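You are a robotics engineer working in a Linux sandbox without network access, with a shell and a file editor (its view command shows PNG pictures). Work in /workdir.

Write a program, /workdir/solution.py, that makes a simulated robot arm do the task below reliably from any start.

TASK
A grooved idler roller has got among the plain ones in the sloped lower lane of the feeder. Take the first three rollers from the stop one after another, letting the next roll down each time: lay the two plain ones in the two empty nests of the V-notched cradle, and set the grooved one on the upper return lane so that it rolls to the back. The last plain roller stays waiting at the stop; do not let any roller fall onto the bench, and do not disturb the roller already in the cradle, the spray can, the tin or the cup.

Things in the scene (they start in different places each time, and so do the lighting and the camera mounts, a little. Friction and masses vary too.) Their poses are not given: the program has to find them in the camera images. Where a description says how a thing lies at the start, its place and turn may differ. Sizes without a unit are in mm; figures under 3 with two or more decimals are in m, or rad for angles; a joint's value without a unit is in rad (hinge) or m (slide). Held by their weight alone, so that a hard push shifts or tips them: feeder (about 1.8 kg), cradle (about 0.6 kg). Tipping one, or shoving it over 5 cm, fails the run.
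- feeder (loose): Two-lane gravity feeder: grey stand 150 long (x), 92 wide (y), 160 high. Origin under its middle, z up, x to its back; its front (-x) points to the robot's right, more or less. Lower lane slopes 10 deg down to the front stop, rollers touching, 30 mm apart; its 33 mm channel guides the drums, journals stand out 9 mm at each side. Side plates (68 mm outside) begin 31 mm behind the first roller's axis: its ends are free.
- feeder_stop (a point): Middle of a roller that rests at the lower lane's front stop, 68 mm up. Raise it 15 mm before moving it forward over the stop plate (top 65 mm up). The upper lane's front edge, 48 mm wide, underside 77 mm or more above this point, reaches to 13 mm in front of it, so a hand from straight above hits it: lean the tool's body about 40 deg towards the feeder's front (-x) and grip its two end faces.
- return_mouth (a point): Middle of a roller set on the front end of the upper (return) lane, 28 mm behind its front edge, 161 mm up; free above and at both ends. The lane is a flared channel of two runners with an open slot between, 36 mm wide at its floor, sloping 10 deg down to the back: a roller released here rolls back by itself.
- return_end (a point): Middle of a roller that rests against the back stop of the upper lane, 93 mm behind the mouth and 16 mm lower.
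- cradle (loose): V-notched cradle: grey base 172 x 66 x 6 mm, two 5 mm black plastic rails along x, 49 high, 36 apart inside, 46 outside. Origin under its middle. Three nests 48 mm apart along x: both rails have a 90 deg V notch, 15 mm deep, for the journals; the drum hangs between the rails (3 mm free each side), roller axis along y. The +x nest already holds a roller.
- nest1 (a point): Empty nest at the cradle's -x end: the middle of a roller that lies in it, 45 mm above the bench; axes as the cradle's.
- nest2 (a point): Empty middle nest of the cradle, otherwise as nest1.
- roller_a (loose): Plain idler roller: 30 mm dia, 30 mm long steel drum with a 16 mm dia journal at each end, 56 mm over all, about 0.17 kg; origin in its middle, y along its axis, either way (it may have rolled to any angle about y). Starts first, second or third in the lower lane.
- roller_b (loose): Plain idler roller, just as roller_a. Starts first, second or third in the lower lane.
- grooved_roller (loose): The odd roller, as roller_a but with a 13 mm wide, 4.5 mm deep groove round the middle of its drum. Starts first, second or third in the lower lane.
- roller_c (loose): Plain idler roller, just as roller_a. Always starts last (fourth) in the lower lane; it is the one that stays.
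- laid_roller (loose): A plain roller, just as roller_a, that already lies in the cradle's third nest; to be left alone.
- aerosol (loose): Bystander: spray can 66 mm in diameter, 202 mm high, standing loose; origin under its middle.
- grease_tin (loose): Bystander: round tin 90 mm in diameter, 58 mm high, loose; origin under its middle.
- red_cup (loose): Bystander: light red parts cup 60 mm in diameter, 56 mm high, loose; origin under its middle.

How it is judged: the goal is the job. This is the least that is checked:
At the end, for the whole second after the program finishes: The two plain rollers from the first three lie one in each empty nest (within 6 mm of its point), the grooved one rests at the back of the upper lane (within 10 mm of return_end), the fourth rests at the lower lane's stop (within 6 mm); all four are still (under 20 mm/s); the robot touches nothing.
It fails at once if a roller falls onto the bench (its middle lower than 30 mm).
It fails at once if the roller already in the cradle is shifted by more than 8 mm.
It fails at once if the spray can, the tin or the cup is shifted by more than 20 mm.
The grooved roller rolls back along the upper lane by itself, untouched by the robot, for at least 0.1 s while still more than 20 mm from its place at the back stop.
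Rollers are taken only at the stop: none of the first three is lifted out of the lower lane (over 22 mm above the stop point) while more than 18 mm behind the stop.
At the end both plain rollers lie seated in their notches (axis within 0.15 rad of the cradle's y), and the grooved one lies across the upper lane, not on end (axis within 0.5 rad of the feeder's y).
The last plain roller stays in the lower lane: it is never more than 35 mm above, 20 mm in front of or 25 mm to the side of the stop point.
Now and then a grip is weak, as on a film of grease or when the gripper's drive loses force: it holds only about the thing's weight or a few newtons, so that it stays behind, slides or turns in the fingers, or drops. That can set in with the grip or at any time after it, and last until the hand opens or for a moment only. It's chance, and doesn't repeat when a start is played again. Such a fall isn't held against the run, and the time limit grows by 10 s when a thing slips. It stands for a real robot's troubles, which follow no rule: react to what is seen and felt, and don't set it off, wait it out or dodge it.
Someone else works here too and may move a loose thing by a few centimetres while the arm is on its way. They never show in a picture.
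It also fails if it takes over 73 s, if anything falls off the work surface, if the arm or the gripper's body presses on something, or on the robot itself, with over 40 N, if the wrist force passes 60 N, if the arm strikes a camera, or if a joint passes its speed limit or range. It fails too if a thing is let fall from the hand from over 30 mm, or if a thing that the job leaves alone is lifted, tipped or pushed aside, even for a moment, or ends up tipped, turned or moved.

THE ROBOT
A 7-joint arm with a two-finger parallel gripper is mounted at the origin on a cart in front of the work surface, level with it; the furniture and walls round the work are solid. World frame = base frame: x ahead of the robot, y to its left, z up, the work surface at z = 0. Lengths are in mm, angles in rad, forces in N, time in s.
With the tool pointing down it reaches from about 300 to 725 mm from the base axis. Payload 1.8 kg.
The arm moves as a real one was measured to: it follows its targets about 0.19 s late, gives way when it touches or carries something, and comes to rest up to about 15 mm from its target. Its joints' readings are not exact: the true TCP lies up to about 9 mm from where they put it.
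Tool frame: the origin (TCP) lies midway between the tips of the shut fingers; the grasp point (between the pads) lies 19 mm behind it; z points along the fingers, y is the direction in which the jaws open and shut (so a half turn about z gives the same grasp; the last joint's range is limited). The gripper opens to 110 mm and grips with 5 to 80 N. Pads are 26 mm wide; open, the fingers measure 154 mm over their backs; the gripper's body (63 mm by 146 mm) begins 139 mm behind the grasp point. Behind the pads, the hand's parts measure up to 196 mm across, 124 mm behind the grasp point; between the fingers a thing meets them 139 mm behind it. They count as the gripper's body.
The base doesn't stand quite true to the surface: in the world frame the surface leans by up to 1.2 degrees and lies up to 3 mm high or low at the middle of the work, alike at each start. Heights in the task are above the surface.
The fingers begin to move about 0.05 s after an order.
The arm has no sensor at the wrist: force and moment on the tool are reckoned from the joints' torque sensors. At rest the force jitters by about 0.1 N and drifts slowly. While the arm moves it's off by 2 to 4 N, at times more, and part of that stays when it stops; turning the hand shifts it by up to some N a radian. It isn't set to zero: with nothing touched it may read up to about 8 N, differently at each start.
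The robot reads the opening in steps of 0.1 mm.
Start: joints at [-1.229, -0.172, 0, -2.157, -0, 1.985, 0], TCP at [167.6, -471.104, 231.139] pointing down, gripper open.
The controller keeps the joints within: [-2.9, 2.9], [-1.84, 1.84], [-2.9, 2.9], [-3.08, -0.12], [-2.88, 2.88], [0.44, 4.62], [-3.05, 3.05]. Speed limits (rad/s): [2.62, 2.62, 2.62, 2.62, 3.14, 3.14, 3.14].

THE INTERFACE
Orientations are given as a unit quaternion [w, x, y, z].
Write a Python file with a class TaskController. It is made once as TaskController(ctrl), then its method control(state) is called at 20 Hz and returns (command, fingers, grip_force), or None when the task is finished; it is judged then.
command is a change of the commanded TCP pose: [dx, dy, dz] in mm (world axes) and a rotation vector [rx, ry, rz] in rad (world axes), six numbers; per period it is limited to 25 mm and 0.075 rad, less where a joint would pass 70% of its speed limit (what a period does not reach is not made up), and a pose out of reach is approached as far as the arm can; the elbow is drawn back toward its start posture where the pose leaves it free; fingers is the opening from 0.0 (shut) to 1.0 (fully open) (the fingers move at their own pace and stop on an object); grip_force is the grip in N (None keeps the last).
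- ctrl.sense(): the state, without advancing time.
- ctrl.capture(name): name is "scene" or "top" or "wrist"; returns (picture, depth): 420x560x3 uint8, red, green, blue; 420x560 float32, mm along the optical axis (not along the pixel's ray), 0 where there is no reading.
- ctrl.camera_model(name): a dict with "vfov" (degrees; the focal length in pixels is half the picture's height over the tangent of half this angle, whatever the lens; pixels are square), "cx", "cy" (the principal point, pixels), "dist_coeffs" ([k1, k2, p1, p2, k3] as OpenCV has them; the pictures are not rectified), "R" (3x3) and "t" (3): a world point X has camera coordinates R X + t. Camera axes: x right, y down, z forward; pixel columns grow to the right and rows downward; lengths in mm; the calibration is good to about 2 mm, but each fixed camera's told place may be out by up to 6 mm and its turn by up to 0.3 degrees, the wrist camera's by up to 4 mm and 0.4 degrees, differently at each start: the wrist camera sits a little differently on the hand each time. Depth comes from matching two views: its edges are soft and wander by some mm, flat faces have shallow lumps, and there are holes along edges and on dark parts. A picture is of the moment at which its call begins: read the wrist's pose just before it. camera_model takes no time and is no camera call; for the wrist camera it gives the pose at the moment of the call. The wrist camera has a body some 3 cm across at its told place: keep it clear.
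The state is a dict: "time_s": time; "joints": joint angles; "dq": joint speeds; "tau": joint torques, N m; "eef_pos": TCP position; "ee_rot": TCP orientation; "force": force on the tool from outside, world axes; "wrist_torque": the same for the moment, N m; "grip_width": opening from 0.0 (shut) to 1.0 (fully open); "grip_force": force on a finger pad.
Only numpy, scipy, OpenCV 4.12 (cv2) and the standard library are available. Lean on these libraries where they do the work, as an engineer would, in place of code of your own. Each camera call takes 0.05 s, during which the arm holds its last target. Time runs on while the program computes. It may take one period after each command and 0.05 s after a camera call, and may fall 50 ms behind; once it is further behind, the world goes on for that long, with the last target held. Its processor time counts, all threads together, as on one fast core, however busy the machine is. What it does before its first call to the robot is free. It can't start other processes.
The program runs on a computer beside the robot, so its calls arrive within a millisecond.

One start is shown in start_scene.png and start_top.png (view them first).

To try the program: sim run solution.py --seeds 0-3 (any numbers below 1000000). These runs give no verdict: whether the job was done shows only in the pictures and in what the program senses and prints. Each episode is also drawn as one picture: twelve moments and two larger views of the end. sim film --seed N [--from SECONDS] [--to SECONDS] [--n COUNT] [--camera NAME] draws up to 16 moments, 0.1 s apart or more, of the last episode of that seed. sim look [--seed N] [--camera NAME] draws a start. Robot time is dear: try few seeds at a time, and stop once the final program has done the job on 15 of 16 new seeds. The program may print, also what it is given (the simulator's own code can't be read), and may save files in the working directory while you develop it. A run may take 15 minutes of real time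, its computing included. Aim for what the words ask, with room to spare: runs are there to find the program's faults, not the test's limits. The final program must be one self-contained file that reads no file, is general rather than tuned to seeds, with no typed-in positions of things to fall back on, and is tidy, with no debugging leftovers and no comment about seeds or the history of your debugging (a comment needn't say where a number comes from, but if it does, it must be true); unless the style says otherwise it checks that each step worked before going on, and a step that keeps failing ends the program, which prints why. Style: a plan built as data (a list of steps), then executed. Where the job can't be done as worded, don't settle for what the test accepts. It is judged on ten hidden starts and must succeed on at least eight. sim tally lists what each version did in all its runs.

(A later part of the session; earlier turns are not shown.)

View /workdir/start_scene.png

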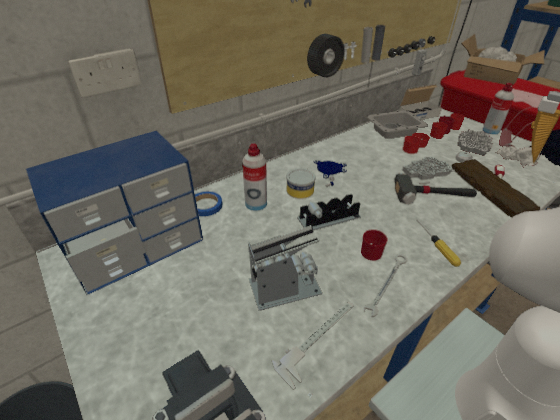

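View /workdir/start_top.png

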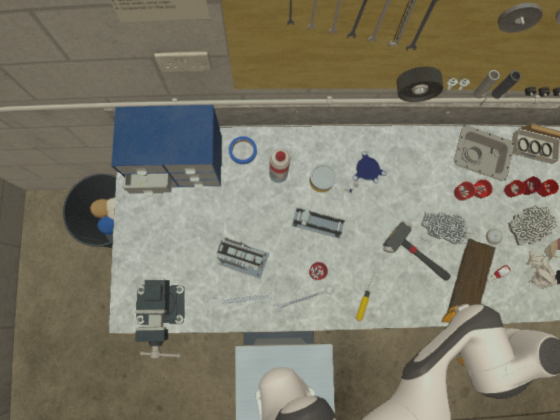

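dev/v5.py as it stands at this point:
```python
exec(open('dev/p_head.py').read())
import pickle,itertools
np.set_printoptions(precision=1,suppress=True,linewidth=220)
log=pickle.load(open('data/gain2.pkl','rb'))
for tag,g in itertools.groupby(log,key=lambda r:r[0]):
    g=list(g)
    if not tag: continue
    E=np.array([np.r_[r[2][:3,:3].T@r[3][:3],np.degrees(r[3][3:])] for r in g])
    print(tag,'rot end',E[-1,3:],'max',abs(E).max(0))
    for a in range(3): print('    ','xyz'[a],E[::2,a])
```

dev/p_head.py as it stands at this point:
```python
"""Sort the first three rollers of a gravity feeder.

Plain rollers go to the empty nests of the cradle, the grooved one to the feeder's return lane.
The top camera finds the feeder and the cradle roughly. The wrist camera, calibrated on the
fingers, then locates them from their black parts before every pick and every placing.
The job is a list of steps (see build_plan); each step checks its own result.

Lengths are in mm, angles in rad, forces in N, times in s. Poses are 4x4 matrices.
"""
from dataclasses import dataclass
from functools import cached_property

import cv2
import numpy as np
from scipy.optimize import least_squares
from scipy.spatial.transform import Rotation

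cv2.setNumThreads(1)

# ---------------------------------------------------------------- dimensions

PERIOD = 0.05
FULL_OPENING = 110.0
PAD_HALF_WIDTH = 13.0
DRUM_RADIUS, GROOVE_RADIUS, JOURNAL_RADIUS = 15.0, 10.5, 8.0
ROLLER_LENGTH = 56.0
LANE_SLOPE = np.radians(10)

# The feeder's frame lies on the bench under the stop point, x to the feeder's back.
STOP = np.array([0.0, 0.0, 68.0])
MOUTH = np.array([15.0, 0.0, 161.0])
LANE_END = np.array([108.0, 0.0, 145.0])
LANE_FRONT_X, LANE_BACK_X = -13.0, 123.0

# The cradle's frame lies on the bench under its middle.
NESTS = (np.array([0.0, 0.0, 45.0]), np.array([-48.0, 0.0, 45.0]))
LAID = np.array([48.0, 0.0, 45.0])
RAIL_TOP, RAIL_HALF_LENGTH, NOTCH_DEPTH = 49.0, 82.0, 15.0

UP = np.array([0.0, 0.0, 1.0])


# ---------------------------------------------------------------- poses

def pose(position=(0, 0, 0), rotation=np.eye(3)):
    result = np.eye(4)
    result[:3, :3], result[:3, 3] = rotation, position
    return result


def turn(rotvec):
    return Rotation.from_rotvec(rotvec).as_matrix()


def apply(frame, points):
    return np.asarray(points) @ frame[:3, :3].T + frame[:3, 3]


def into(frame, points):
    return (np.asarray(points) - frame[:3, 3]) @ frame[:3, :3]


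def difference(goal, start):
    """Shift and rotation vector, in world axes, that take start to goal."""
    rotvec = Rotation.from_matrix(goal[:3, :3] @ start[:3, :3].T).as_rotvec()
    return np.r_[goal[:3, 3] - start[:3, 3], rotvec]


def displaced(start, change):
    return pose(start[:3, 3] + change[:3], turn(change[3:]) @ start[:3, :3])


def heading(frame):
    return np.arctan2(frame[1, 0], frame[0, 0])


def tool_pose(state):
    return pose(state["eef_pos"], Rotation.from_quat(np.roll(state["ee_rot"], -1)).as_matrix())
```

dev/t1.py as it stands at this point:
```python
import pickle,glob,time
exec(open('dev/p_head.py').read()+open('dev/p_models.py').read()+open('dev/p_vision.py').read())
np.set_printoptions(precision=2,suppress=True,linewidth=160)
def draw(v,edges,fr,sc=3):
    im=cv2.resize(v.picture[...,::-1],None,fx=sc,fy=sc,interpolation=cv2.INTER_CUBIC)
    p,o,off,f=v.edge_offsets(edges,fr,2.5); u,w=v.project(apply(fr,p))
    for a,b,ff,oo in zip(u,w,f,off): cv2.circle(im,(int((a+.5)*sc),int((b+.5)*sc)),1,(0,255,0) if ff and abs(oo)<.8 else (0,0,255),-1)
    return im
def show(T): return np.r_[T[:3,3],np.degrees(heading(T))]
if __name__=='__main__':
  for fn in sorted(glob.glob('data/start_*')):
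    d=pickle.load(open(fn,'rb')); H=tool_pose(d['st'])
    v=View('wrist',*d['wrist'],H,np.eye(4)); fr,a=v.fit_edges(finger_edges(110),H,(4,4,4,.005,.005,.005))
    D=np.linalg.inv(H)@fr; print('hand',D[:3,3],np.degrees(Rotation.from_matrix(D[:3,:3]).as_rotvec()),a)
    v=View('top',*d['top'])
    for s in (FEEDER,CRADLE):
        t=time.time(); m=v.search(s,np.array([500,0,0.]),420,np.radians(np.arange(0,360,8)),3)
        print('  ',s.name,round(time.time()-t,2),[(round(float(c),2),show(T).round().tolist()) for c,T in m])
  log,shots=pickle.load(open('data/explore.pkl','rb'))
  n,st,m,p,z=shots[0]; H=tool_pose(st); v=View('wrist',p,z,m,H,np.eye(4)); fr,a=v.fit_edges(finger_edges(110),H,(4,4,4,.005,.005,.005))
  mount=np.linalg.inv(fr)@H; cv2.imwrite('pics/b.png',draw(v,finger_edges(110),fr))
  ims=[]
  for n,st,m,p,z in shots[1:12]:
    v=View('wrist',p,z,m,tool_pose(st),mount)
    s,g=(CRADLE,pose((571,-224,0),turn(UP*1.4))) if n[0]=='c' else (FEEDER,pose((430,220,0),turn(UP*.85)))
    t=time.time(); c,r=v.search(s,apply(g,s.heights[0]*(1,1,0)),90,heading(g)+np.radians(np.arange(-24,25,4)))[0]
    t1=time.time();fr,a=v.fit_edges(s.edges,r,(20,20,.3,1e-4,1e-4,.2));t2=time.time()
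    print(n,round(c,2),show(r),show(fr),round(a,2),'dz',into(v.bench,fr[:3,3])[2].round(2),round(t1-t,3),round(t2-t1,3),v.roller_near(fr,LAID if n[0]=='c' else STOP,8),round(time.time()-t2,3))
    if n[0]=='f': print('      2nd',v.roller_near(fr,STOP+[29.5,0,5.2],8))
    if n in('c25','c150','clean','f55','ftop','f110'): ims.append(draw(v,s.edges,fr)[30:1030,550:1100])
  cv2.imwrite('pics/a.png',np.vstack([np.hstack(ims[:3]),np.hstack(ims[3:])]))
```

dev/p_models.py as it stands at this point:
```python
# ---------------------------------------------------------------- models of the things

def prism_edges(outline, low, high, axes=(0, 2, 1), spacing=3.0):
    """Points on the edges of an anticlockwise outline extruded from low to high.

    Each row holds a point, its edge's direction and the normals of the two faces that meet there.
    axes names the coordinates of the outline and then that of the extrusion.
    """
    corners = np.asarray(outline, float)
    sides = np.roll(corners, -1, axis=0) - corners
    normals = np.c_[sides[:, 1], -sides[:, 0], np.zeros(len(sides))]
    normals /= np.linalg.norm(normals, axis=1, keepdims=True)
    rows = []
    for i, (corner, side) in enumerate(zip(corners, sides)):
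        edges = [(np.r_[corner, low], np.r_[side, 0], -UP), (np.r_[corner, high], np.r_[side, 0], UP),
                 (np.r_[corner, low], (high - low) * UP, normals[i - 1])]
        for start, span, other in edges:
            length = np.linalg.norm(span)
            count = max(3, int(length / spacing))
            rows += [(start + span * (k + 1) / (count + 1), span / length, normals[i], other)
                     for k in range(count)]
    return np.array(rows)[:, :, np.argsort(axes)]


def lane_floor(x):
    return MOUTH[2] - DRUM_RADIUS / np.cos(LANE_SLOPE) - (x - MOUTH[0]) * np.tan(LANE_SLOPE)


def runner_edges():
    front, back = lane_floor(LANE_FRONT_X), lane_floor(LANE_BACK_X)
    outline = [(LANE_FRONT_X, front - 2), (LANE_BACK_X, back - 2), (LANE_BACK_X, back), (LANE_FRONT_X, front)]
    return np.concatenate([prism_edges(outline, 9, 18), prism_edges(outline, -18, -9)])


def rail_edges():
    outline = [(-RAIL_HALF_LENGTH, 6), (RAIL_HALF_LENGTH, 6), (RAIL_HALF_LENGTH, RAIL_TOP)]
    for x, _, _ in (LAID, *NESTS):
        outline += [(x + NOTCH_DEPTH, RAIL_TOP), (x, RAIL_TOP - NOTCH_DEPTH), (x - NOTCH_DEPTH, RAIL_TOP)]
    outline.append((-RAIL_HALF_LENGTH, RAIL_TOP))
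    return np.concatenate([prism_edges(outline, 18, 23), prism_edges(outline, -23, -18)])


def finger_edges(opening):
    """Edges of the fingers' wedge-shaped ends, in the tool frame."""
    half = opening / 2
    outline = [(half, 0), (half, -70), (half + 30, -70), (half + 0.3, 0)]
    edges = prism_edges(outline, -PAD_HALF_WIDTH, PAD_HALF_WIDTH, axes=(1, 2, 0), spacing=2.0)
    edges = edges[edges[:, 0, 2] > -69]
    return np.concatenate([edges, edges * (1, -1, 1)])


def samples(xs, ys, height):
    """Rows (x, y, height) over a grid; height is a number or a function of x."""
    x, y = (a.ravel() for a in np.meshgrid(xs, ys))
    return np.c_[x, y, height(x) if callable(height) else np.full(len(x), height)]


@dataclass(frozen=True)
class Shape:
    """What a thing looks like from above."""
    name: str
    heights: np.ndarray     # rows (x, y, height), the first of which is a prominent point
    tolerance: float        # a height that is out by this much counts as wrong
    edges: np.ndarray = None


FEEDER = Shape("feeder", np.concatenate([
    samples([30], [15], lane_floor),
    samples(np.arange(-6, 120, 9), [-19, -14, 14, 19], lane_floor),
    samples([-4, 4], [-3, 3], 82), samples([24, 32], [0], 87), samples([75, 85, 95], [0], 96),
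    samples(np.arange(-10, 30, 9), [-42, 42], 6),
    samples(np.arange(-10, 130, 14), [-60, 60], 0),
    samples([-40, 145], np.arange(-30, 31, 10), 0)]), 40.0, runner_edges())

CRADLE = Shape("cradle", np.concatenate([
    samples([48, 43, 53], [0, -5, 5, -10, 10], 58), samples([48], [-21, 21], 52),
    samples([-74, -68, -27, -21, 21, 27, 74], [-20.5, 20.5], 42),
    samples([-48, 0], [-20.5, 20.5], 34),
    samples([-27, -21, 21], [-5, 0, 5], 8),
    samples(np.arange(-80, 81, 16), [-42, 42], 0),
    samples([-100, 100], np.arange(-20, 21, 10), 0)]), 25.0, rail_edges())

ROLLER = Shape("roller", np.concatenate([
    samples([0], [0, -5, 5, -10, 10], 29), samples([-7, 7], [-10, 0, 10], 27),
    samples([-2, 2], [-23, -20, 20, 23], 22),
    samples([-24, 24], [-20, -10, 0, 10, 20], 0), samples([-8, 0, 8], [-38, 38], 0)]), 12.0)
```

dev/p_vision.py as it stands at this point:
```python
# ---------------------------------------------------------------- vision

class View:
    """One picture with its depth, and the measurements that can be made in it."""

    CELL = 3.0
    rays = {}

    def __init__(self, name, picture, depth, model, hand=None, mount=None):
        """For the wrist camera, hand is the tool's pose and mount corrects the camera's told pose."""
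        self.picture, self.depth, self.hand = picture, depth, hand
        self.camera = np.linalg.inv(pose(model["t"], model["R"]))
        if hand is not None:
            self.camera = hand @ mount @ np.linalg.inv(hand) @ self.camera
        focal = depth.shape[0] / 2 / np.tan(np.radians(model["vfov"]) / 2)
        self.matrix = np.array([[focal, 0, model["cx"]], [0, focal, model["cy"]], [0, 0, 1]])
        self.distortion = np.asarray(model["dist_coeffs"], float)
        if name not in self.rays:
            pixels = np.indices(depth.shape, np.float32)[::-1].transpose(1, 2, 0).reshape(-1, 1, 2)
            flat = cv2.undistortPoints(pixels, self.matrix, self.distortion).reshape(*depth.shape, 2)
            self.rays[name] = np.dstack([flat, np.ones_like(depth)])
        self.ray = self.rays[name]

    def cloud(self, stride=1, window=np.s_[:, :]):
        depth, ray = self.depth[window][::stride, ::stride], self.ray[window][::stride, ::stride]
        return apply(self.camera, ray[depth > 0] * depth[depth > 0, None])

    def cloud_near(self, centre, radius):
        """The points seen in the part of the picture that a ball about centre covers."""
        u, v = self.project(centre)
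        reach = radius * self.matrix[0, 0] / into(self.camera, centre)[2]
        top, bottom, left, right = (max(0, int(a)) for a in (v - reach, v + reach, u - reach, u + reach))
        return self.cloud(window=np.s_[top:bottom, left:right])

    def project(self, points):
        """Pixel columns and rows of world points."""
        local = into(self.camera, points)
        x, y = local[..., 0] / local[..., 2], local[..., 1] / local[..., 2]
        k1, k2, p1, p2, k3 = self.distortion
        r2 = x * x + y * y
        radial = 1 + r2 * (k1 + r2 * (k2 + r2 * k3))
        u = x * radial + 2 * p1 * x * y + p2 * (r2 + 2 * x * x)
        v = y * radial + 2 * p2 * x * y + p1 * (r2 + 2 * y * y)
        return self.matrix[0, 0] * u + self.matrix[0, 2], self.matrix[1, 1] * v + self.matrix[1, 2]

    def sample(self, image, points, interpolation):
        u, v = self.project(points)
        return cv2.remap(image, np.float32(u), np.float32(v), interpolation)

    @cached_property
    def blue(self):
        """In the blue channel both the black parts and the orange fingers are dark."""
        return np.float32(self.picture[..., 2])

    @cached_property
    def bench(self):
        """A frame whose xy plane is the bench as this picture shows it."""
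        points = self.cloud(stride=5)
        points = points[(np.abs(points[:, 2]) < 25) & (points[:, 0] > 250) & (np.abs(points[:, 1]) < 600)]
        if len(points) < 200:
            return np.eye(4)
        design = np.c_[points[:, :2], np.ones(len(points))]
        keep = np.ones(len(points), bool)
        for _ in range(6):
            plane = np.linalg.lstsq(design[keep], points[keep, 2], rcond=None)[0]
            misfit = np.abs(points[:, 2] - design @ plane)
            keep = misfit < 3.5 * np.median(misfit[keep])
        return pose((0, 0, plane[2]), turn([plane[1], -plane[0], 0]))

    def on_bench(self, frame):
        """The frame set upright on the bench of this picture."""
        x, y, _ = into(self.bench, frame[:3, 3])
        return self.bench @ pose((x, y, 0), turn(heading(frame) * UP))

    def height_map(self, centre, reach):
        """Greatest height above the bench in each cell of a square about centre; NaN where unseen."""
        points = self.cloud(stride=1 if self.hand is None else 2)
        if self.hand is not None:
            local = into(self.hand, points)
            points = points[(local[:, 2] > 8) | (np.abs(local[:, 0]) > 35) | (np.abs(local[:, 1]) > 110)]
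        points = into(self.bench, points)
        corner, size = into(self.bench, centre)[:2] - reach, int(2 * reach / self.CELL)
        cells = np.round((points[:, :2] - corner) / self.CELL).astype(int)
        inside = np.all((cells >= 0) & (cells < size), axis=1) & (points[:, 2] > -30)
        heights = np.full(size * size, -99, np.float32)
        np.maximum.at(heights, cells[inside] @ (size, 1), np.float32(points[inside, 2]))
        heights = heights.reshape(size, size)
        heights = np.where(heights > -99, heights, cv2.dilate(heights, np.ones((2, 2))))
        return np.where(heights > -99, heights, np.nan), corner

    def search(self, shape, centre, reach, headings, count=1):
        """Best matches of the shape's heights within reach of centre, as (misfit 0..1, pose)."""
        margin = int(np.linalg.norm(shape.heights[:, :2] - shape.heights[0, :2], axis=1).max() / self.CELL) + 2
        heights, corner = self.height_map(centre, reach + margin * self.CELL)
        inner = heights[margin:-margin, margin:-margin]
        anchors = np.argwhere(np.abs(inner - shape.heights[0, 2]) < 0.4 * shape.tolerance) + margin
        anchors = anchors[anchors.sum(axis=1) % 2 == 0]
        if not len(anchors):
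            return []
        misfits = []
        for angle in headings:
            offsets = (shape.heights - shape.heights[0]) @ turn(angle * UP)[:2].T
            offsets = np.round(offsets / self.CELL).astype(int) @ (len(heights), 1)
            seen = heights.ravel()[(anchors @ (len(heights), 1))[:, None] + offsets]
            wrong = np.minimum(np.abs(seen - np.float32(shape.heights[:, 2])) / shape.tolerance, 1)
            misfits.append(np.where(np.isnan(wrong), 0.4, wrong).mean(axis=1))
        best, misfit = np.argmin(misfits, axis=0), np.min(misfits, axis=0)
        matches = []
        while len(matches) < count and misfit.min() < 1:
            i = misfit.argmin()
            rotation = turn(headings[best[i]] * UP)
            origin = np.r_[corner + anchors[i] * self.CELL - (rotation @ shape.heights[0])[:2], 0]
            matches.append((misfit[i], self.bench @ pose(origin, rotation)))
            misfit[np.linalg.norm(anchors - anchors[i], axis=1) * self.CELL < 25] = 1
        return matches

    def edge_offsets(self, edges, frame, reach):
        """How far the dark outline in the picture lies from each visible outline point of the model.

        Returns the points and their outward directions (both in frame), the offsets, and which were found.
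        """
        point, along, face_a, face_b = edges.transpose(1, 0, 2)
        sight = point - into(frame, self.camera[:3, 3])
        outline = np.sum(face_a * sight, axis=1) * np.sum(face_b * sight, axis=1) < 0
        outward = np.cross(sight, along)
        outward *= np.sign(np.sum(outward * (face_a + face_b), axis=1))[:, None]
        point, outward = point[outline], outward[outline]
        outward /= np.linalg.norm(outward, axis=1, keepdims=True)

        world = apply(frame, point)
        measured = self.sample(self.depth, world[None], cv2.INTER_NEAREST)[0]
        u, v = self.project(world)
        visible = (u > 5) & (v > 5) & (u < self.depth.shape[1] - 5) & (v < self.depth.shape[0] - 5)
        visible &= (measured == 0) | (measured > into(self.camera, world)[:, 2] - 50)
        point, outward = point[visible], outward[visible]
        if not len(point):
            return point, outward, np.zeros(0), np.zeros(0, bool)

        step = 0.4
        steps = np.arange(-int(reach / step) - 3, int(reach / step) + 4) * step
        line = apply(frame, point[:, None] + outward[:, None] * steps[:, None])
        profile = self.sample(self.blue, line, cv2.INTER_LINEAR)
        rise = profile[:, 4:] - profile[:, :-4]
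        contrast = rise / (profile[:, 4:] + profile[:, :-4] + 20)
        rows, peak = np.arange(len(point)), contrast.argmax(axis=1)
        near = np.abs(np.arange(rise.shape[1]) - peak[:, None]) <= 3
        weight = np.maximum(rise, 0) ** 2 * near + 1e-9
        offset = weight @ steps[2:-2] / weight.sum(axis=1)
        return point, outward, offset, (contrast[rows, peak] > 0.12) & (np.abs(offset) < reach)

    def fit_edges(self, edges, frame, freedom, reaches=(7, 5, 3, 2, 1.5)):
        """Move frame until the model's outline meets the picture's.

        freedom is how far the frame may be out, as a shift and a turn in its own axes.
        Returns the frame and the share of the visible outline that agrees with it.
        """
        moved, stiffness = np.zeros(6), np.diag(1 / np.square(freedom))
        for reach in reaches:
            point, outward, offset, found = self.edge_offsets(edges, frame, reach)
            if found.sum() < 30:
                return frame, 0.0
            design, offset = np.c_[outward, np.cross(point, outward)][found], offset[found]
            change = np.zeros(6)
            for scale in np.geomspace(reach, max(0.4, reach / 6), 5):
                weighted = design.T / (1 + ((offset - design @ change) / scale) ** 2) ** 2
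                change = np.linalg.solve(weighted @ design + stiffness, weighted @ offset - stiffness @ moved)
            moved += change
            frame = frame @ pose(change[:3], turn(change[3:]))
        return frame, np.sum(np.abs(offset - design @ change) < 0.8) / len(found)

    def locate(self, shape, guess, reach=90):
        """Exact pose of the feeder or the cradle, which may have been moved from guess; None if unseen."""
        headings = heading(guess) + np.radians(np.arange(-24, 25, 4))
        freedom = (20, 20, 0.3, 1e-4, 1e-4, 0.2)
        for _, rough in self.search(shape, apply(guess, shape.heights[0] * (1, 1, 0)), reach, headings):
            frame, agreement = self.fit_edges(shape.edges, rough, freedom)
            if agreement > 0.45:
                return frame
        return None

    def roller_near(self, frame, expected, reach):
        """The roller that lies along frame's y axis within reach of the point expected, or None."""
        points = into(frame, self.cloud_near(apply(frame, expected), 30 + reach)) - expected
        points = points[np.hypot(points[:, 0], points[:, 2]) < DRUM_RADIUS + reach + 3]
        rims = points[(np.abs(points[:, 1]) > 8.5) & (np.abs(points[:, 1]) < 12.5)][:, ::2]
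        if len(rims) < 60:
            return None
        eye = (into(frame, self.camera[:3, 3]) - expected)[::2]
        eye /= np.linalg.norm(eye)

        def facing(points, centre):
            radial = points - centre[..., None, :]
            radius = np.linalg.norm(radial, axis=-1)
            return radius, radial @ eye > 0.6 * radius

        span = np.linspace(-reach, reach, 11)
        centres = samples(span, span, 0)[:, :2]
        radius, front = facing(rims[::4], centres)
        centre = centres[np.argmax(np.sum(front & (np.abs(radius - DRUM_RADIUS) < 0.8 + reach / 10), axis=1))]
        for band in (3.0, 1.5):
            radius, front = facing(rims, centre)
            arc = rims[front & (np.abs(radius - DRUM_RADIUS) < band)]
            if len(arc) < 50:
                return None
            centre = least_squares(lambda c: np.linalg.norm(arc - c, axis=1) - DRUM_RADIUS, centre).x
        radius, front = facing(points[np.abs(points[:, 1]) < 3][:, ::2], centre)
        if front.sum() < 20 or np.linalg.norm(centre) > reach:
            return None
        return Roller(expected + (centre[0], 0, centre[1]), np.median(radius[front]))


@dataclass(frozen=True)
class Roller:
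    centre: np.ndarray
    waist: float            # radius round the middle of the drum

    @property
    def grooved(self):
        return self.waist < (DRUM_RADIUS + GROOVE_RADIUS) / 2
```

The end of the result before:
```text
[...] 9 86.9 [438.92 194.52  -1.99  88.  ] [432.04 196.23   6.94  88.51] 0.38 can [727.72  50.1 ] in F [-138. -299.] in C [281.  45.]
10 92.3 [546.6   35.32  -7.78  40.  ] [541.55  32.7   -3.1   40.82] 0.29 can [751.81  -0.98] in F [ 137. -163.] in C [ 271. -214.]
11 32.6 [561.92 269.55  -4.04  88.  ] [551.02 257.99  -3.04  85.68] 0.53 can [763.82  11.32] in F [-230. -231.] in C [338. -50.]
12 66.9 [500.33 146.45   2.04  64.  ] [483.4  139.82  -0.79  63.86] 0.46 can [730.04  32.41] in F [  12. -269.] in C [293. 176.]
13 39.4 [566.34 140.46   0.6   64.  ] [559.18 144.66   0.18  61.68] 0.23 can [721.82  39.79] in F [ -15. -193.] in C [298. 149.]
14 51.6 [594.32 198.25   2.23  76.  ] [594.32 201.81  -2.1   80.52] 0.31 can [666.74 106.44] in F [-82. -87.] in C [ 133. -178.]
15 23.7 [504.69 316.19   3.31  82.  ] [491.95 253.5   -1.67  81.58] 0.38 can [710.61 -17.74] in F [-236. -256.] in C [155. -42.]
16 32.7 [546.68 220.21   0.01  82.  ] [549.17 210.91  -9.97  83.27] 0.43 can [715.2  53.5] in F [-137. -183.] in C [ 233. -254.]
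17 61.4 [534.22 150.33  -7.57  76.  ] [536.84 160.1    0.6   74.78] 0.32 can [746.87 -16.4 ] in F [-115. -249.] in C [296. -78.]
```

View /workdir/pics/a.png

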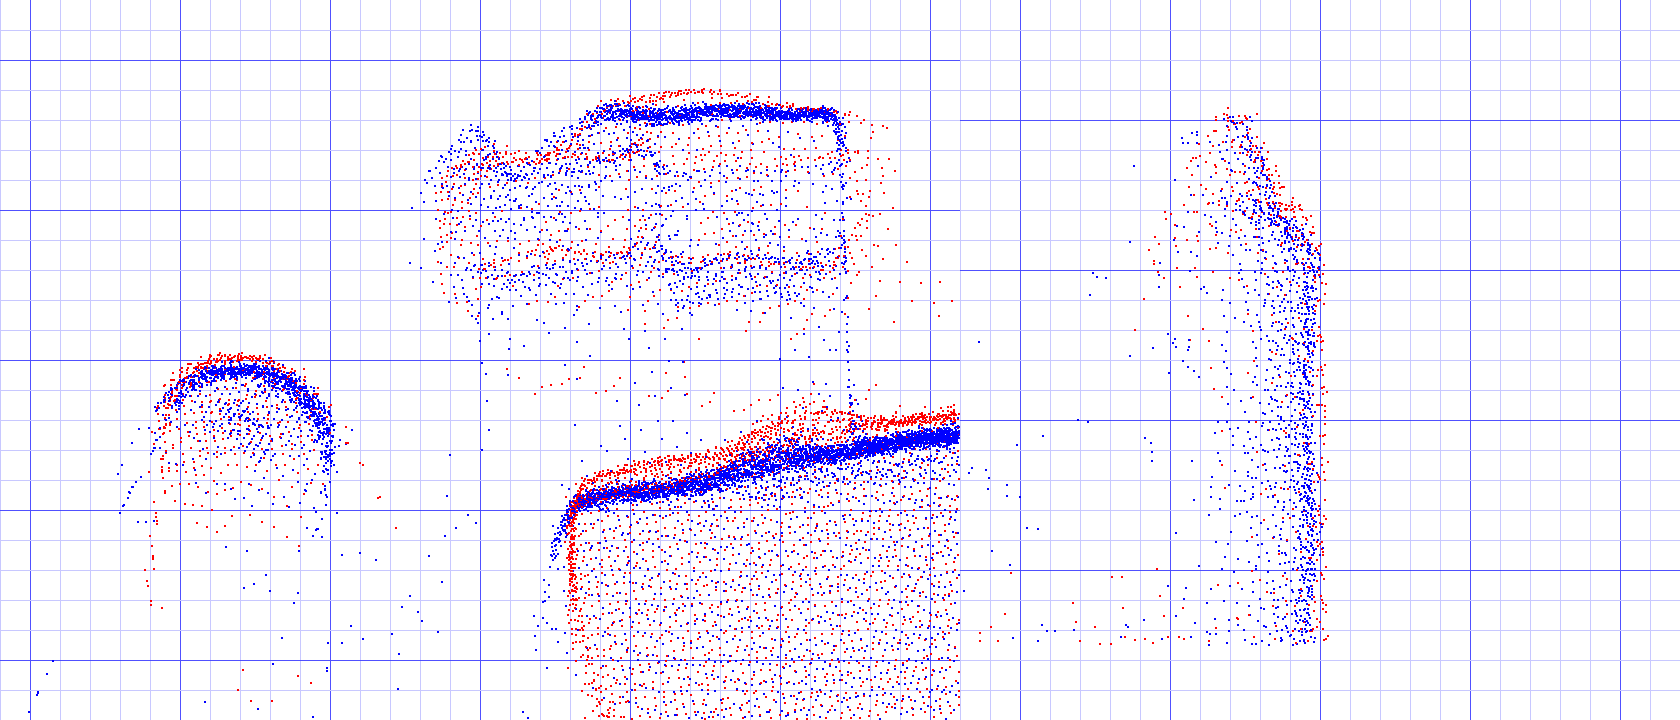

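```bash
cd /workdir; python3 - <<'E'
import re
s=open('dev/p_head.py').read()
s=s.replace("from scipy.optimize import least_squares\nfrom scipy.spatial.transform import Rotation\n","from scipy.ndimage import convolve1d\nfrom scipy.optimize import least_squares\nfrom scipy.spatial.transform import Rotation, Slerp\n")
s=s.replace("ROLLER_LENGTH = 56.0\n","ROLLER_LENGTH, ROLLER_WEIGHT = 56.0, 1.67\n")
s=s.replace("MOUTH = ","QUEUE_PITCH = 2 * DRUM_RADIUS * np.array([np.cos(LANE_SLOPE), 0.0, np.sin(LANE_SLOPE)])\nMOUTH = ",1)
s=s.replace('''def tool_pose(state)''','''def shifted(start, shift):
    return pose(start[:3, 3] + shift, start[:3, :3])


def tool_pose(state)''')
open('dev/p_head.py','w').write(s)
s=open('dev/p_models.py').read()
s=s.replace("samples([30], [15], lane_floor)","samples([70], [15], lane_floor)")
open('dev/p_models.py','w').write(s)
s=open('dev/p_vision.py').read()
s=s.replace('''    def height_map(self, centre, reach):
        """Greatest height above the bench in each cell of a square about centre; NaN where unseen."""
        points = self.cloud(stride=1 if self.hand is None else 2)
        if self.hand is not None:
            local = into(self.hand, points)
            points = points[(local[:, 2] > 8) | (np.abs(local[:, 0]) > 35) | (np.abs(local[:, 1]) > 110)]
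        points = into(self.bench, points)
''','''    @cached_property
    def surroundings(self):
        """The points seen, without those on the robot's own hand."""
        if self.hand is None:
            return self.cloud()
        points = self.cloud(stride=2)
        local = into(self.hand, points)
        return points[(local[:, 2] > 4) | (np.abs(local[:, 0]) > 35) | (np.abs(local[:, 1]) > 110)]

    def height_map(self, centre, reach):
        """Greatest height above the bench in each cell of a square about centre; NaN where unseen."""
        points = into(self.bench, self.surroundings)
''')
s=s.replace('''        for _, rough in self.search(shape, apply(guess, shape.heights[0] * (1, 1, 0)), reach, headings):
            frame, agreement = self.fit_edges(shape.edges, rough, freedom)
            if agreement > 0.45:
                return frame
        return None
''','''        matches = self.search(shape, apply(guess, shape.heights[0] * (1, 1, 0)), reach, headings)
        starts = [rough for _, rough in matches] + [self.on_bench(guess)]
        for start in starts:
            frame, agreement = self.fit_edges(shape.edges, start, freedom)
            if agreement > 0.45:
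                return frame
        return None
''')
s=s.replace('''

@dataclass(frozen=True)
class Roller:''','''
    def drum_at(self, frame, centre):
        """Whether the crown of a drum shows at centre; works through the upper lane's slot."""
        points = into(frame, self.cloud_near(apply(frame, centre), 20)) - centre
        radius = np.hypot(points[:, 0], points[:, 2])
        crown = (np.abs(points[:, 1]) < 4) & (points[:, 2] > 6) & (radius < DRUM_RADIUS + 2)
        return np.sum(crown & (radius > GROOVE_RADIUS - 2)) > 25

    def roller_on_bench(self, centre, reach):
        """Frame on the bench under a loose roller within reach of centre, and the roller; or None."""
        for misfit, frame in self.search(ROLLER, centre, reach, np.radians(np.arange(0, 180, 5)), count=4):
            roller = self.roller_near(frame, DRUM_RADIUS * UP, 9) if misfit < 0.35 else None
            if roller:
                top = apply(frame, roller.centre + DRUM_RADIUS * UP)
                colour = self.sample(self.picture, top[None, None], cv2.INTER_LINEAR).ravel()
                if colour.min() > max(40, 0.6 * colour.max()):
                    return frame, roller
        return None


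@dataclass(frozen=True)
class Roller:''')
open('dev/p_vision.py','w').write(s)
E
cat > dev/p_arm.py <<'E'
# ---------------------------------------------------------------- the arm

class StepFailed(Exception):
    pass


class RollerLost(StepFailed):
    pass


class Arm:
    """Follows a reference pose, making up for the joints' friction and the roller's weight.

    Its moves are generators that yield once per control period.
    """

    LINKS = ((0, 333, 0), (0, 0, -1), (0, 316, 1), (82.5, 0, 1), (-82.5, 384, -1), (0, 0, 1), (88, 0, 1))
    WRIST_TO_TCP = 348.0
    JOINT_STIFFNESS = np.diag([40, 30, 50, 25, 35, 25, 10])         # N m / rad
    TOOL_STIFFNESS = np.diag([70, 70, 70, 6, 6, 6])                 # N / m, N m / rad
    FRICTION = np.array([0.18, 0.34, 0.2, 0.3, 0.84, 0.72, 0.22])   # N m
    FROM_SI = np.array([1000, 1000, 1000, 1, 1, 1])
    LAG = slice(-7, -3)     # the past references that the arm should be at by now
    SMOOTHING = np.hanning(11)[1:-1] / np.hanning(11).sum()

    def __init__(self, state):
        self.state = state
        self.reference = self.commanded = tool_pose(state)
        self.history = [self.reference] * 8
        self.error, self.trim, self.sliding = np.zeros(6), np.zeros(6), np.zeros(7)
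        self.opening, self.grip_force = FULL_OPENING, 20.0
        self.holding = False

    @property
    def width(self):
        return self.state["grip_width"] * FULL_OPENING

    def jacobian(self):
        frame, axes, origins = np.eye(4), [], []
        for (a, d, twist), angle in zip(self.LINKS, self.state["joints"]):
            c, s, flat = np.cos(angle), np.sin(angle), 1 - abs(twist)
            frame = frame @ np.array([[c, -s, 0, a], [s * flat, c * flat, -twist, -twist * d],
                                      [s * twist, c * twist, flat, flat * d], [0, 0, 0, 1]])
            axes.append(frame[:3, 2])
            origins.append(frame[:3, 3])
        return np.c_[np.cross(axes, self.state["eef_pos"] - origins) / 1000, axes].T

    def command(self):
        """This period's answer to the robot."""
        advance = difference(self.reference, self.history[-1])
        self.history = self.history[1:] + [self.reference]
        actual = tool_pose(self.state)
        self.error = np.mean([difference(past, actual) for past in self.history[self.LAG]], axis=0)
        self.trim += 2.0 * PERIOD * self.error

        jacobian = self.jacobian()
        wanted = np.linalg.pinv(jacobian) @ ((advance + 2.0 * PERIOD * self.error) / self.FROM_SI)
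        self.sliding = np.clip(self.sliding + wanted / 0.001, -1, 1)
        torque = self.FRICTION * self.sliding + jacobian[2] * ROLLER_WEIGHT * self.holding
        stiffness = jacobian.T @ self.TOOL_STIFFNESS @ jacobian + self.JOINT_STIFFNESS
        lead = self.FROM_SI * (jacobian @ np.linalg.solve(stiffness, torque))

        change = difference(displaced(self.reference, self.trim + 0.3 * self.error + lead), self.commanded)
        change /= max(1, np.linalg.norm(change[:3]) / 24, np.linalg.norm(change[3:]) / 0.074)
        self.commanded = displaced(self.commanded, change)
        return change, self.opening / FULL_OPENING, self.grip_force

    def tick(self):
        yield
        if self.holding and self.width < ROLLER_LENGTH - 3:
            self.holding = False
            raise RollerLost("the roller has left the fingers")

    def wait(self, seconds):
        for _ in range(round(seconds / PERIOD)):
            yield from self.tick()

    def path(self, waypoints, speed):
        """A pose for each period along straight lines through the waypoints, with the corners rounded."""
        poses = np.array([self.reference, *waypoints])
        legs = np.array([difference(b, a) for a, b in zip(poses, poses[1:])])
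        travel = np.maximum(np.linalg.norm(legs[:, :3], axis=1), 240 * np.linalg.norm(legs[:, 3:], axis=1))
        times = np.r_[0, np.cumsum(travel / speed + 1e-3)] / PERIOD
        pad = len(self.SMOOTHING) // 2
        ticks = np.clip(np.arange(1 - pad, np.ceil(times[-1]) + pad + 1), 0, times[-1])
        positions = np.array([np.interp(ticks, times, axis) for axis in poses[:, :3, 3].T]).T
        rotations = Slerp(times, Rotation.from_matrix(poses[:, :3, :3]))(ticks).as_matrix()
        positions, rotations = (convolve1d(a, self.SMOOTHING, axis=0, mode="nearest")
                                for a in (positions, rotations))
        return [pose(p, r) for p, r in zip(positions, Rotation.from_matrix(rotations).as_matrix())]

    def move(self, waypoints, speed):
        """Go through the waypoints; on meeting something, back away and fail."""
        start, force = self.reference, self.state["force"]
        for self.reference in self.path(waypoints, speed):
            yield from self.tick()
            if np.linalg.norm(self.state["force"] - force) > (12 if speed < 100 else 24):
                back = difference(start, tool_pose(self.state))
                back *= min(1, 25 / (np.linalg.norm(back[:3]) + 1e-6))
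                for self.reference in self.path([displaced(tool_pose(self.state), back)], 150):
                    yield from self.tick()
                raise StepFailed("the hand met something")

    def settle(self, tolerance, patience=0.7):
        """Wait until the tool is at its reference, within tolerance along its own axes."""
        yield from self.wait(0.2)
        for _ in range(round(patience / PERIOD)):
            error = (self.reference[:3, 3] - self.state["eef_pos"]) @ self.reference[:3, :3]
            if np.all(np.abs(error) < tolerance):
                return
            yield from self.tick()

    def fingers_to(self, opening, seconds):
        for self.opening in np.linspace(self.width, opening, round(seconds / PERIOD) + 1)[1:]:
            yield from self.tick()


def hand_pose(frame, point, lean, held):
    """Tool pose that has its point held at frame's point, jaws along y, body leaning towards -x."""
    c, s = np.cos(lean), np.sin(lean)
    rotation = frame[:3, :3] @ np.array([[c, 0, s], [0, -1, 0], [s, 0, -c]])
    position = apply(frame, point)
    twist = (heading(frame) - np.arctan2(position[1], position[0]) + np.pi) % (2 * np.pi) - np.pi
    if not np.radians(-40) < twist < np.radians(145):   # keeps the last joint within its range
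        rotation = rotation * (-1, -1, 1)
    return pose(position - rotation @ held, rotation)


def backed(tool, distance):
    return shifted(tool, -distance * tool[:3, 2])


def clearance(poses, opening, points):
    """Least room that the hand has at any of the poses, to the points and to the arm's own shoulder."""
    half = opening / 2
    boxes = [(0, half + 0.2 * z, 6 - z, PAD_HALF_WIDTH, 0.2 * z, 6) for z in range(12, 109, 12)]
    boxes += [(0, half + 22, -133, 16, 22, 25), (0, 0, -215, 32, 73, 57), (60, 0, -221, 30, 25, 20),
              (0, 0, -370, 55, 55, 100)]
    centres, sizes = np.hsplit(np.array(boxes, float), 2)
    room = np.inf
    for tool in poses:
        local = into(tool, points)
        local[:, 1] = np.abs(local[:, 1])
        local = local[(np.abs(local[:, 0]) < 130) & (local[:, 1] < 140) & (local[:, 2] < 40)]
        gaps = np.maximum(np.abs(local[:, None] - centres) - sizes, 0)
        shoulder = np.linalg.norm(backed(tool, Arm.WRIST_TO_TCP)[:2, 3]) - 245
        room = min(room, shoulder, np.sqrt(np.sum(gaps ** 2, axis=2).min(initial=40 ** 2)))
    return room


def first_with_room(options, room_of, enough):
    """The first option with enough room or, failing that, the one with the most."""
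    rooms = []
    for option in options:
        rooms.append(room_of(option))
        if rooms[-1] >= enough:
            break
    return options[int(np.argmax(rooms))], max(rooms)


def thinned(points, cell):
    return points[np.unique(np.round(points / cell).astype(int) @ (1 << 20, 1 << 10, 1), return_index=True)[1]]


E
cat > dev/p_task.py <<'E'
# ---------------------------------------------------------------- the plan

@dataclass(frozen=True)
class Step:
    action: str
    roller: int = 0         # which of the three rollers the step is about, from 1
    retry_from: str = None  # the step to go back to if this one fails; itself if None


def build_plan():
    plan = [Step("calibrate_camera"), Step("survey_bench"), Step("inspect_cradle")]
    for roller in (1, 2, 3):
        plan += [Step("grip_at_stop", roller),
                 Step("lift_out", roller, retry_from="grip_at_stop"),
                 Step("identify", roller),
                 Step("set_down", roller),
                 Step("check_placed", roller)]
    return plan + [Step("check_last_roller")]


MAX_FAILURES = 4
PICK_OPENING = 76.0
SQUEEZE_OPENING = 44.0      # wider than a drum, so that a roller that slips off is not caught by it
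GRIP_FORCE = 50.0
GRIP_POINT = np.array([2.0, 0.0, -18.0])        # where in the hand a roller is taken from the feeder
TIP_GRIP_POINT = np.array([0.0, 0.0, -9.0])     # and where from the bench
LIFT = 21.0
FAST, CARRYING, SLOW, CREEP = 240.0, 150.0, 80.0, 45.0


@dataclass(frozen=True)
class Access:
    """A way for the hand to reach the feeder's stop and to leave it."""
    lean: float
    sidestep: float

    @property
    def sees_stop(self):
        """From a steep hand, the upper lane hides the stop from the camera."""
        return self.lean > np.radians(27)

    @property
    def standoff(self):
        return 80.0 if self.sees_stop else 125.0

    @property
    def way_out(self):
        return [STOP + (-24, 0, LIFT + 3), STOP + (-44 if self.sidestep else -55, self.sidestep, 42)]


ACCESSES = [Access(np.radians(lean), sidestep)
            for lean in (38, 31, 22, 14, 6) for sidestep in ((0,) if lean > 27 else (0, 45, -45))]


class TaskController:
    def __init__(self, ctrl):
        self.ctrl = ctrl
        self.arm = None
        self.mount = np.eye(4)
        self.feeder = self.cradle = self.obstacles = None
        self.access = ACCESSES[0]
        self.held = GRIP_POINT      # the roller's middle in the tool frame
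        self.grooved = {}           # by roller number
        self.filled = []            # numbers of the nests that have been filled
        self.nest = 0
        self.job = self.execute(build_plan())

    def control(self, state):
        self.arm = self.arm or Arm(state)
        self.arm.state = state
        try:
            next(self.job)
        except StopIteration:
            return None
        return self.arm.command()

    def execute(self, plan):
        """Run the steps in turn. A step may return the name of the step to go on from."""
        index_of = {(step.action, step.roller): i for i, step in enumerate(plan)}
        failures = dict.fromkeys(plan, 0)
        index, lost = 0, False
        while index < len(plan):
            step = plan[index]
            try:
                resume = yield from getattr(self, "recover" if lost else step.action)(step.roller)
                index, lost = index_of[resume, step.roller] if resume else index + 1, False
            except StepFailed as failure:
                failures[step] += 1
                print(f"{self.arm.state['time_s']:.1f} s, {step.action} {step.roller or ''}: {failure}")
                if failures[step] >= MAX_FAILURES:
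                    print(f"Giving up, because {step.action} keeps failing: {failure}")
                    return
                lost = lost or isinstance(failure, RollerLost)
                if not lost:
                    index = index_of[step.retry_from or step.action, step.roller]
                yield
        print("Done: two plain rollers are in the cradle and the grooved one is on the return lane.")

    # ------------------------------------------------------------ looking

    def look(self, camera="wrist"):
        hand = tool_pose(self.ctrl.sense()) if camera == "wrist" else None
        model = self.ctrl.camera_model(camera)
        return View(camera, *self.ctrl.capture(camera), model, hand, self.mount)

    def look_at(self, shape):
        """Take a wrist picture and bring the feeder's or the cradle's pose up to date from it."""
        view = self.look()
        frame = view.locate(shape, getattr(self, shape.name))
        if frame is None:
            raise StepFailed(f"the {shape.name} can't be made out")
        setattr(self, shape.name, frame)
        return view

    def see_held(self, view):
        roller = view.roller_near(view.hand, self.held, 14)
        if roller:
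            self.held = roller.centre
        return roller

    # ------------------------------------------------------------ moving

    def fixture_points(self):
        feeder = np.concatenate([samples(np.arange(-15, 131, 15), [-25, 0, 25], z) for z in (80, 120, 158)])
        cradle = samples(np.arange(-80, 81, 20), [-25, 0, 25], 60)
        return np.r_[apply(self.feeder, feeder), apply(self.cradle, cradle)]

    def travel(self, goal):
        """Go to goal by the most direct route that leaves the hand room."""
        arm, start = self.arm, self.arm.reference
        points = np.r_[self.obstacles, self.fixture_points()]
        span = difference(goal, start)
        inward = -np.r_[goal[:2, 3] + start[:2, 3], 0]
        inward /= np.linalg.norm(inward)
        routes = [[goal]]
        if np.linalg.norm(span[:3]) > 50:
            routes += [[shifted(displaced(start, span * share), pull * inward + rise * UP) for share in (0.15, 0.85)]
                       + [goal] for pull, rise in ((35, 0), (0, 40), (70, 0), (50, 70), (0, 130))]
        width = max(arm.width, arm.opening)
        enough = min(28, clearance([start, goal], width, points) - 2)
        route, _ = first_with_room(routes, lambda route: clearance(arm.path(route, 500), width, points), enough)
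        yield from arm.move(route, CARRYING if arm.holding else FAST)

    def close_in(self, aim, stages):
        """Work through the stages of an approach, looking afresh at each.

        aim takes a picture and returns the tool's pose in it and a function from distance left to
        tool pose. A stage is (distance left, tolerance along the tool's axes, speed to the next stage).
        """
        stage, goal_at = 0, None
        yield from self.arm.wait(0.2)
        for _ in range(3 * len(stages) + 1):
            distance, tolerance, speed = stages[stage]
            previous, (hand, goal_at) = goal_at, aim()
            miss = difference(goal_at(distance), hand)
            error, way = np.abs(miss[:3] @ hand[:3, :3]), []
            if np.all(error < tolerance) and np.linalg.norm(miss[3:]) < (0.03 if stage else 0.12):
                if stage == len(stages) - 1:
                    return
                stage += 1
            elif stage and error.max() > 7:
                stage, speed = stage - 1, SLOW
                way = [previous(stages[stage][0])]
            yield from self.arm.move(way + [goal_at(stages[stage][0])], speed)
            yield from self.arm.settle(0.7 * np.asarray(stages[stage][1]))
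        raise StepFailed("the hand does not come into line")

    def grip(self, point):
        """Shut the fingers on a roller's end faces, its middle being at the tool's point."""
        arm = self.arm
        arm.grip_force = GRIP_FORCE
        yield from arm.fingers_to(SQUEEZE_OPENING, 0.35)
        yield from arm.wait(0.25)
        width, force = arm.width, arm.state["grip_force"]
        if abs(width - ROLLER_LENGTH) > 2.5 or force < 10:
            yield from self.release()
            yield from arm.move([backed(arm.reference, 35)], SLOW)
            raise StepFailed(f"poor grip: {width:.1f} mm wide, {force:.0f} N")
        arm.holding, self.held = True, point

    def release(self):
        self.arm.holding = False
        self.arm.opening = PICK_OPENING
        yield from self.arm.wait(0.3)

    def face_stop(self):
        """Choose how to get at the feeder's stop, and go to where that approach begins."""
        def room(access):
            grasp, *out = (hand_pose(self.feeder, point, access.lean, GRIP_POINT)
                           for point in (STOP, *access.way_out))
            way_in = [backed(grasp, distance) for distance in np.linspace(0, access.standoff, 4)]
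            return min(clearance(way_in, PICK_OPENING, tall), clearance(out, ROLLER_LENGTH, tall))

        tall = self.obstacles[self.obstacles[:, 2] > 70]
        self.access, _ = first_with_room(ACCESSES, room, 20)
        self.arm.opening = PICK_OPENING
        yield from self.travel(backed(hand_pose(self.feeder, STOP, self.access.lean, GRIP_POINT), self.access.standoff))

    def destination(self, number):
        """The fixture that a roller goes to, the point at which it is let go, and the hand's lean there."""
        if self.grooved[number]:
            return FEEDER, MOUTH, min(self.access.lean, np.radians(30))
        return CRADLE, NESTS[self.nest], 0.0

    def is_placed(self, view, number):
        if self.grooved[number]:
            roller = view.roller_near(self.feeder, LANE_END, 8)
            return bool(roller) and np.linalg.norm(roller.centre - LANE_END) < 6
        roller = view.roller_near(self.cradle, NESTS[self.nest], 8)
        return bool(roller) and np.linalg.norm(roller.centre - NESTS[self.nest]) < 3.5

    # ------------------------------------------------------------ the steps

    def calibrate_camera(self, _):
        """Find how the wrist camera sits on the hand, from where it sees the fingers."""
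        view = self.look()
        seen, agreement = view.fit_edges(finger_edges(self.arm.width), view.hand, (4, 4, 4, 0.005, 0.005, 0.005))
        if agreement < 0.5:
            raise StepFailed("the fingers can't be made out")
        self.mount = np.linalg.inv(seen) @ view.hand @ self.mount
        yield

    def survey_bench(self, _):
        """Find the feeder, the cradle and whatever else stands on the bench in the top picture."""
        view = self.look("top")
        for shape, headings in ((FEEDER, np.arange(12, 169, 6)), (CRADLE, np.arange(0, 360, 8))):
            matches = view.search(shape, np.array([500.0, 0, 0]), 420, np.radians(headings))
            if not matches or matches[0][0] > 0.36:
                raise StepFailed(f"no {shape.name} within the arm's reach")
            setattr(self, shape.name, matches[0][1])
        points = view.surroundings
        points = points[(into(view.bench, points)[:, 2] > 25) & (points[:, 0] > 280) & (points[:, 2] < 500)]
        points = points[np.linalg.norm(points[:, :2], axis=1) < 950]
        for frame, middle, size in ((self.feeder, (55, 0), (105, 62)), (self.cradle, (0, 0), (100, 45))):
            points = points[np.any(np.abs(into(frame, points)[:, :2] - middle) > size, axis=1)]
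        self.obstacles = thinned(points, 10)
        yield

    def inspect_cradle(self, _):
        """On the way to the feeder, make sure of the cradle and that its nests are empty."""
        above = hand_pose(self.cradle, NESTS[0] + 150 * UP, 0.0, GRIP_POINT)
        start = self.arm.reference
        swing = turn((heading(above) - heading(start)) / 2 * UP)
        halfway = pose((start[:3, 3] + above[:3, 3]) / 2, swing @ start[:3, :3])
        yield from self.arm.move([halfway, above], FAST)
        view = self.look_at(CRADLE)
        if any(view.roller_near(self.cradle, nest, 8) for nest in NESTS):
            raise StepFailed("a nest is not empty")

    def grip_at_stop(self, _):
        def aim():
            view = self.look_at(FEEDER)
            point = STOP
            if self.access.sees_stop:
                roller = view.roller_near(self.feeder, STOP, 8) or view.roller_near(self.feeder, STOP + 16 * UP, 10)
                if not roller:
                    raise StepFailed("no roller at the stop")
                point = roller.centre
            grasp = hand_pose(self.feeder, point, self.access.lean, GRIP_POINT)
            return view.hand, lambda distance: backed(grasp, distance)

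        yield from self.face_stop()
        yield from self.close_in(aim, [(self.access.standoff, 15, SLOW), (32, (4, 3.5, 6), CREEP), (0, 2.5, CREEP)])
        yield from self.grip(GRIP_POINT)

    def lift_out(self, _):
        """Raise the roller over the stop plate and, if the grip holds, take it out forwards."""
        arm, grasp = self.arm, self.arm.reference
        yield from arm.move([shifted(grasp, LIFT * self.feeder[:3, 2])], CREEP)
        yield from arm.settle(3, patience=0.3)
        before = self.held
        self.see_held(self.look())
        slid = np.linalg.norm(self.held - before)
        if slid > 5 or arm.state["grip_force"] < 10:
            yield from arm.move([shifted(grasp, min(slid, LIFT) * UP)], CREEP)
            yield from arm.wait(0.2)
            yield from self.release()
            yield from arm.move([backed(grasp, 35)], SLOW)
            raise StepFailed("the grip is weak, so the roller was put back")
        yield from arm.move([hand_pose(self.feeder, point, self.access.lean, self.held)
                             for point in self.access.way_out], SLOW)

    def identify(self, number):
        """Tell from the roller in the hand whether it is the grooved one."""
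        yield from self.arm.wait(0.1)
        roller = self.see_held(self.look())
        if not roller:
            raise StepFailed("the roller in the hand can't be made out")
        others = [grooved for other, grooved in self.grooved.items() if other != number]
        if others.count(roller.grooved) >= (1 if roller.grooved else 2):
            raise StepFailed(f"one {'grooved' if roller.grooved else 'plain'} roller too many")
        self.grooved[number] = roller.grooved
        self.nest = len(self.filled)

    def set_down(self, number):
        shape, point, lean = self.destination(number)

        def goal_at(height):
            return hand_pose(getattr(self, shape.name), point + (height + 0.5) * UP, lean, self.held)

        def aim():
            view = self.look_at(shape)
            if not self.see_held(view):
                raise StepFailed("the roller in the hand can't be made out")
            return view.hand, goal_at

        hover = 60 if shape is CRADLE else 42
        roller = apply(self.arm.reference, self.held)
        x, y, z = into(self.feeder, roller)
        if shape is FEEDER and np.hypot(x, y) < 110 and z < MOUTH[2] - 10:
            front = hand_pose(self.feeder, (min(x, -44), y, MOUTH[2] + hover), lean, self.held)
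            yield from self.arm.move([front, goal_at(hover)], CARRYING)
        else:
            yield from self.travel(goal_at(hover))
        yield from self.close_in(aim, [(hover, 15, SLOW), (21, (3, 1.3, 4), 30), (0, (3, 2.5, 2.5), 30)])
        yield from self.release()
        yield from self.arm.move([backed(self.arm.reference, hover)], SLOW * 1.5)

    def check_placed(self, number):
        shape = self.destination(number)[0]
        for _ in range(5):
            yield from self.arm.wait(0.2)
            if self.is_placed(self.look_at(shape), number):
                self.filled += [self.nest] * (shape is CRADLE)
                return
        raise RollerLost("the roller is not where it belongs")

    def check_last_roller(self, _):
        yield from self.face_stop()
        yield from self.arm.wait(0.2)
        view = self.look_at(FEEDER)
        if not view.drum_at(self.feeder, STOP) or view.drum_at(self.feeder, STOP + QUEUE_PITCH):
            raise StepFailed("there is not just one roller, at the stop, in the lower lane")

    # ------------------------------------------------------------ after a slip

    def recover(self, number):
        """Find a roller that is no longer in the hand, and say from which step the job goes on."""
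        arm = self.arm
        last_seen = apply(tool_pose(arm.state), self.held)
        arm.reference = tool_pose(arm.state)
        yield from self.release()
        yield from arm.move([backed(arm.reference, 45)], SLOW * 1.5)

        if np.linalg.norm(into(self.feeder, last_seen) - STOP) < 70:
            yield from self.face_stop()
            yield from arm.wait(0.3)
            view = self.look_at(FEEDER)
            if (view.drum_at(self.feeder, STOP + (4 - number) * QUEUE_PITCH)
                    or view.roller_near(self.feeder, STOP + 18 * UP, 10)):
                return "grip_at_stop"
        elif self.grooved.get(number) and np.linalg.norm(into(self.feeder, last_seen) - MOUTH) < 130:
            yield from arm.wait(0.6)
            if self.is_placed(self.look_at(FEEDER), number):
                return "check_placed"
        elif np.linalg.norm(into(self.cradle, last_seen)[:2]) < 120:
            yield from self.travel(hand_pose(self.cradle, (-24, 0, 130), 0.0, GRIP_POINT))
            yield from arm.wait(0.3)
            view = self.look_at(CRADLE)
            for self.nest in (nest for nest in (1, 0) if nest not in self.filled):
                if self.grooved.get(number) is False and self.is_placed(view, number):
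                    return "check_placed"
            if self.stray_on_cradle(view):
                yield from self.pick_stray(lambda: self.stray_on_cradle(self.look_at(CRADLE)))
                return "identify"

        frame, _ = yield from self.search_bench(last_seen)
        yield from self.pick_stray(lambda: self.look().roller_on_bench(frame[:3, 3], 70))
        return "identify"

    def stray_on_cradle(self, view):
        """The cradle's frame and a roller that lies across its rails but should not; or None."""
        taken = [LAID] + [NESTS[nest] for nest in self.filled]
        for x in range(-72, 25, 12):
            roller = view.roller_near(self.cradle, np.array([x, 0.0, 51.0]), 10)
            if roller and all(np.linalg.norm(roller.centre - point) > 20 for point in taken):
                return self.cradle, roller
        return None

    def search_bench(self, last_seen):
        """Look down on the bench from a few places, nearest first, until a loose roller shows."""
        arm = self.arm
        bearing = np.arctan2(last_seen[1], last_seen[0])
        for angle in np.clip(bearing + np.radians([0, -28, 28]), -0.8, 0.6):
            below = pose(turn(angle * UP) @ (470, 0, 0), turn((angle + 1.0) * UP))
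            yield from self.travel(hand_pose(below, 240 * UP, 0.0, np.zeros(3)))
            yield from arm.wait(0.2)
            found = self.look().roller_on_bench(below[:3, 3], 360)
            if found:
                return found
        raise StepFailed("the roller is nowhere to be seen")

    def pick_stray(self, find):
        """Pick up the roller that find returns, leaning the hand away from whatever stands near it."""
        def grasp_at(lean):
            return hand_pose(frame, roller.centre, lean, TIP_GRIP_POINT)

        def room(lean):
            return clearance([backed(grasp_at(lean), distance) for distance in (0, 25, 50)], PICK_OPENING, points)

        def aim():
            hand, found = tool_pose(self.ctrl.sense()), find()
            if not found:
                raise StepFailed("the roller has gone from where it was")
            grasp = hand_pose(found[0], found[1].centre, 0.0, np.zeros(3))
            grasp = grasp @ pose(rotation=turn((0, tilt, 0))) @ pose(-TIP_GRIP_POINT)
            return hand, lambda distance: backed(grasp, distance)

        found = find()
        if not found:
            raise StepFailed("the roller has gone from where it was")
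        frame, roller = found
        upright = hand_pose(frame, roller.centre, 0.0, np.zeros(3))
        points = thinned(self.look().surroundings, 5)
        points = points[(into(frame, points)[:, 2] > 12) & np.any(np.abs(into(upright, points))[:, :2] > (22, 34), axis=1)]
        tilt = 0.0
        yield from self.travel(backed(upright, 90))
        yield from self.close_in(aim, [(80, 15, SLOW), (30, 5, CREEP), (0, 3, CREEP)])
        yield from self.grip(TIP_GRIP_POINT)
        yield from self.arm.move([backed(self.arm.reference, 90)], SLOW)
E
cat > dev/p_dev.py <<'E'


import pickle as _pk, time as _tm, os as _os
_Base=TaskController
class TaskController(_Base):
    def __init__(s,c):
        super().__init__(c); s._log=[]; s._views=[]; s._ev=[]; s._step=None
        s._id='%.1f'%c.camera_model('top')['t'][0]
    def look(s,camera='wrist'):
        v=super().look(camera)
        s._views.append((s.arm.state['time_s'],s._step,camera,v.picture,v.depth.astype(np.float16),s.ctrl.camera_model(camera),v.camera,v.hand,s.feeder,s.cradle,s.held)); return v
    def control(s,st):
        r=super().control(st)
        s._log.append((st,s.arm.reference,s.arm.error.copy(),s._step,s.arm.opening,s.arm.holding))
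        if r is None or (st['time_s']>71.5 and not hasattr(s,'_sv')):
            s._sv=1; _pk.dump((s._log,s._views,s._ev),open('/workdir/data/run_%s.pkl'%s._id,'wb'))
            print('id',s._id,'access',np.degrees(s.access.lean).round(),s.access.sidestep,'grooved',s.grooved and [k for k,v in s.grooved.items() if v],'looks',len(s._views),'|',' '.join('%s@%.1f'%(a[:5],t) for t,a in s._ev))
        return r
def _wrap(name):
    def f(s,n):
        s._step=(name,n); s._ev.append((s.arm.state['time_s'],name))
        return (yield from getattr(_Base,name)(s,n))
    setattr(TaskController,name,f)
for _n in {p.action for p in build_plan()}|{'recover'}: _wrap(_n)
E
cat > dev/build.sh <<'E'
cd /workdir; cat dev/p_head.py dev/p_models.py dev/p_vision.py dev/p_arm.py dev/p_task.py > solution.py; cat solution.py dev/p_dev.py > dev/logged.py
E
sh dev/build.sh; sim run dev/logged.py --seeds 0
```

```text
seed 0: ran (25.0 s, 0.15 s of it while the program computed)
  peaks (forces smoothed over 0.04 s; joint_speed as a share of its limit): {'wrist_N': 1.72, 'joint_speed': 0.62}
  printed:
    7.0 s, grip_at_stop 1: no roller at the stop
    15.2 s, grip_at_stop 1: no roller at the stop
    22.7 s, grip_at_stop 1: poor grip: 52.8 mm wide, 50 N
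    23.6 s, grip_at_stop 1: no roller at the stop
    Giving up, because grip_at_stop keeps failing: no roller at the stop
    id 60.9 access 31.0 0 grooved {} looks 15 | calib@0.0 surve@0.1 inspe@0.3 grip_@3.3 grip_@7.1 grip_@15.3 grip_@22.8
seed 0 drawn, picture: /workdir/pics/film_22_0.png
1 run
```

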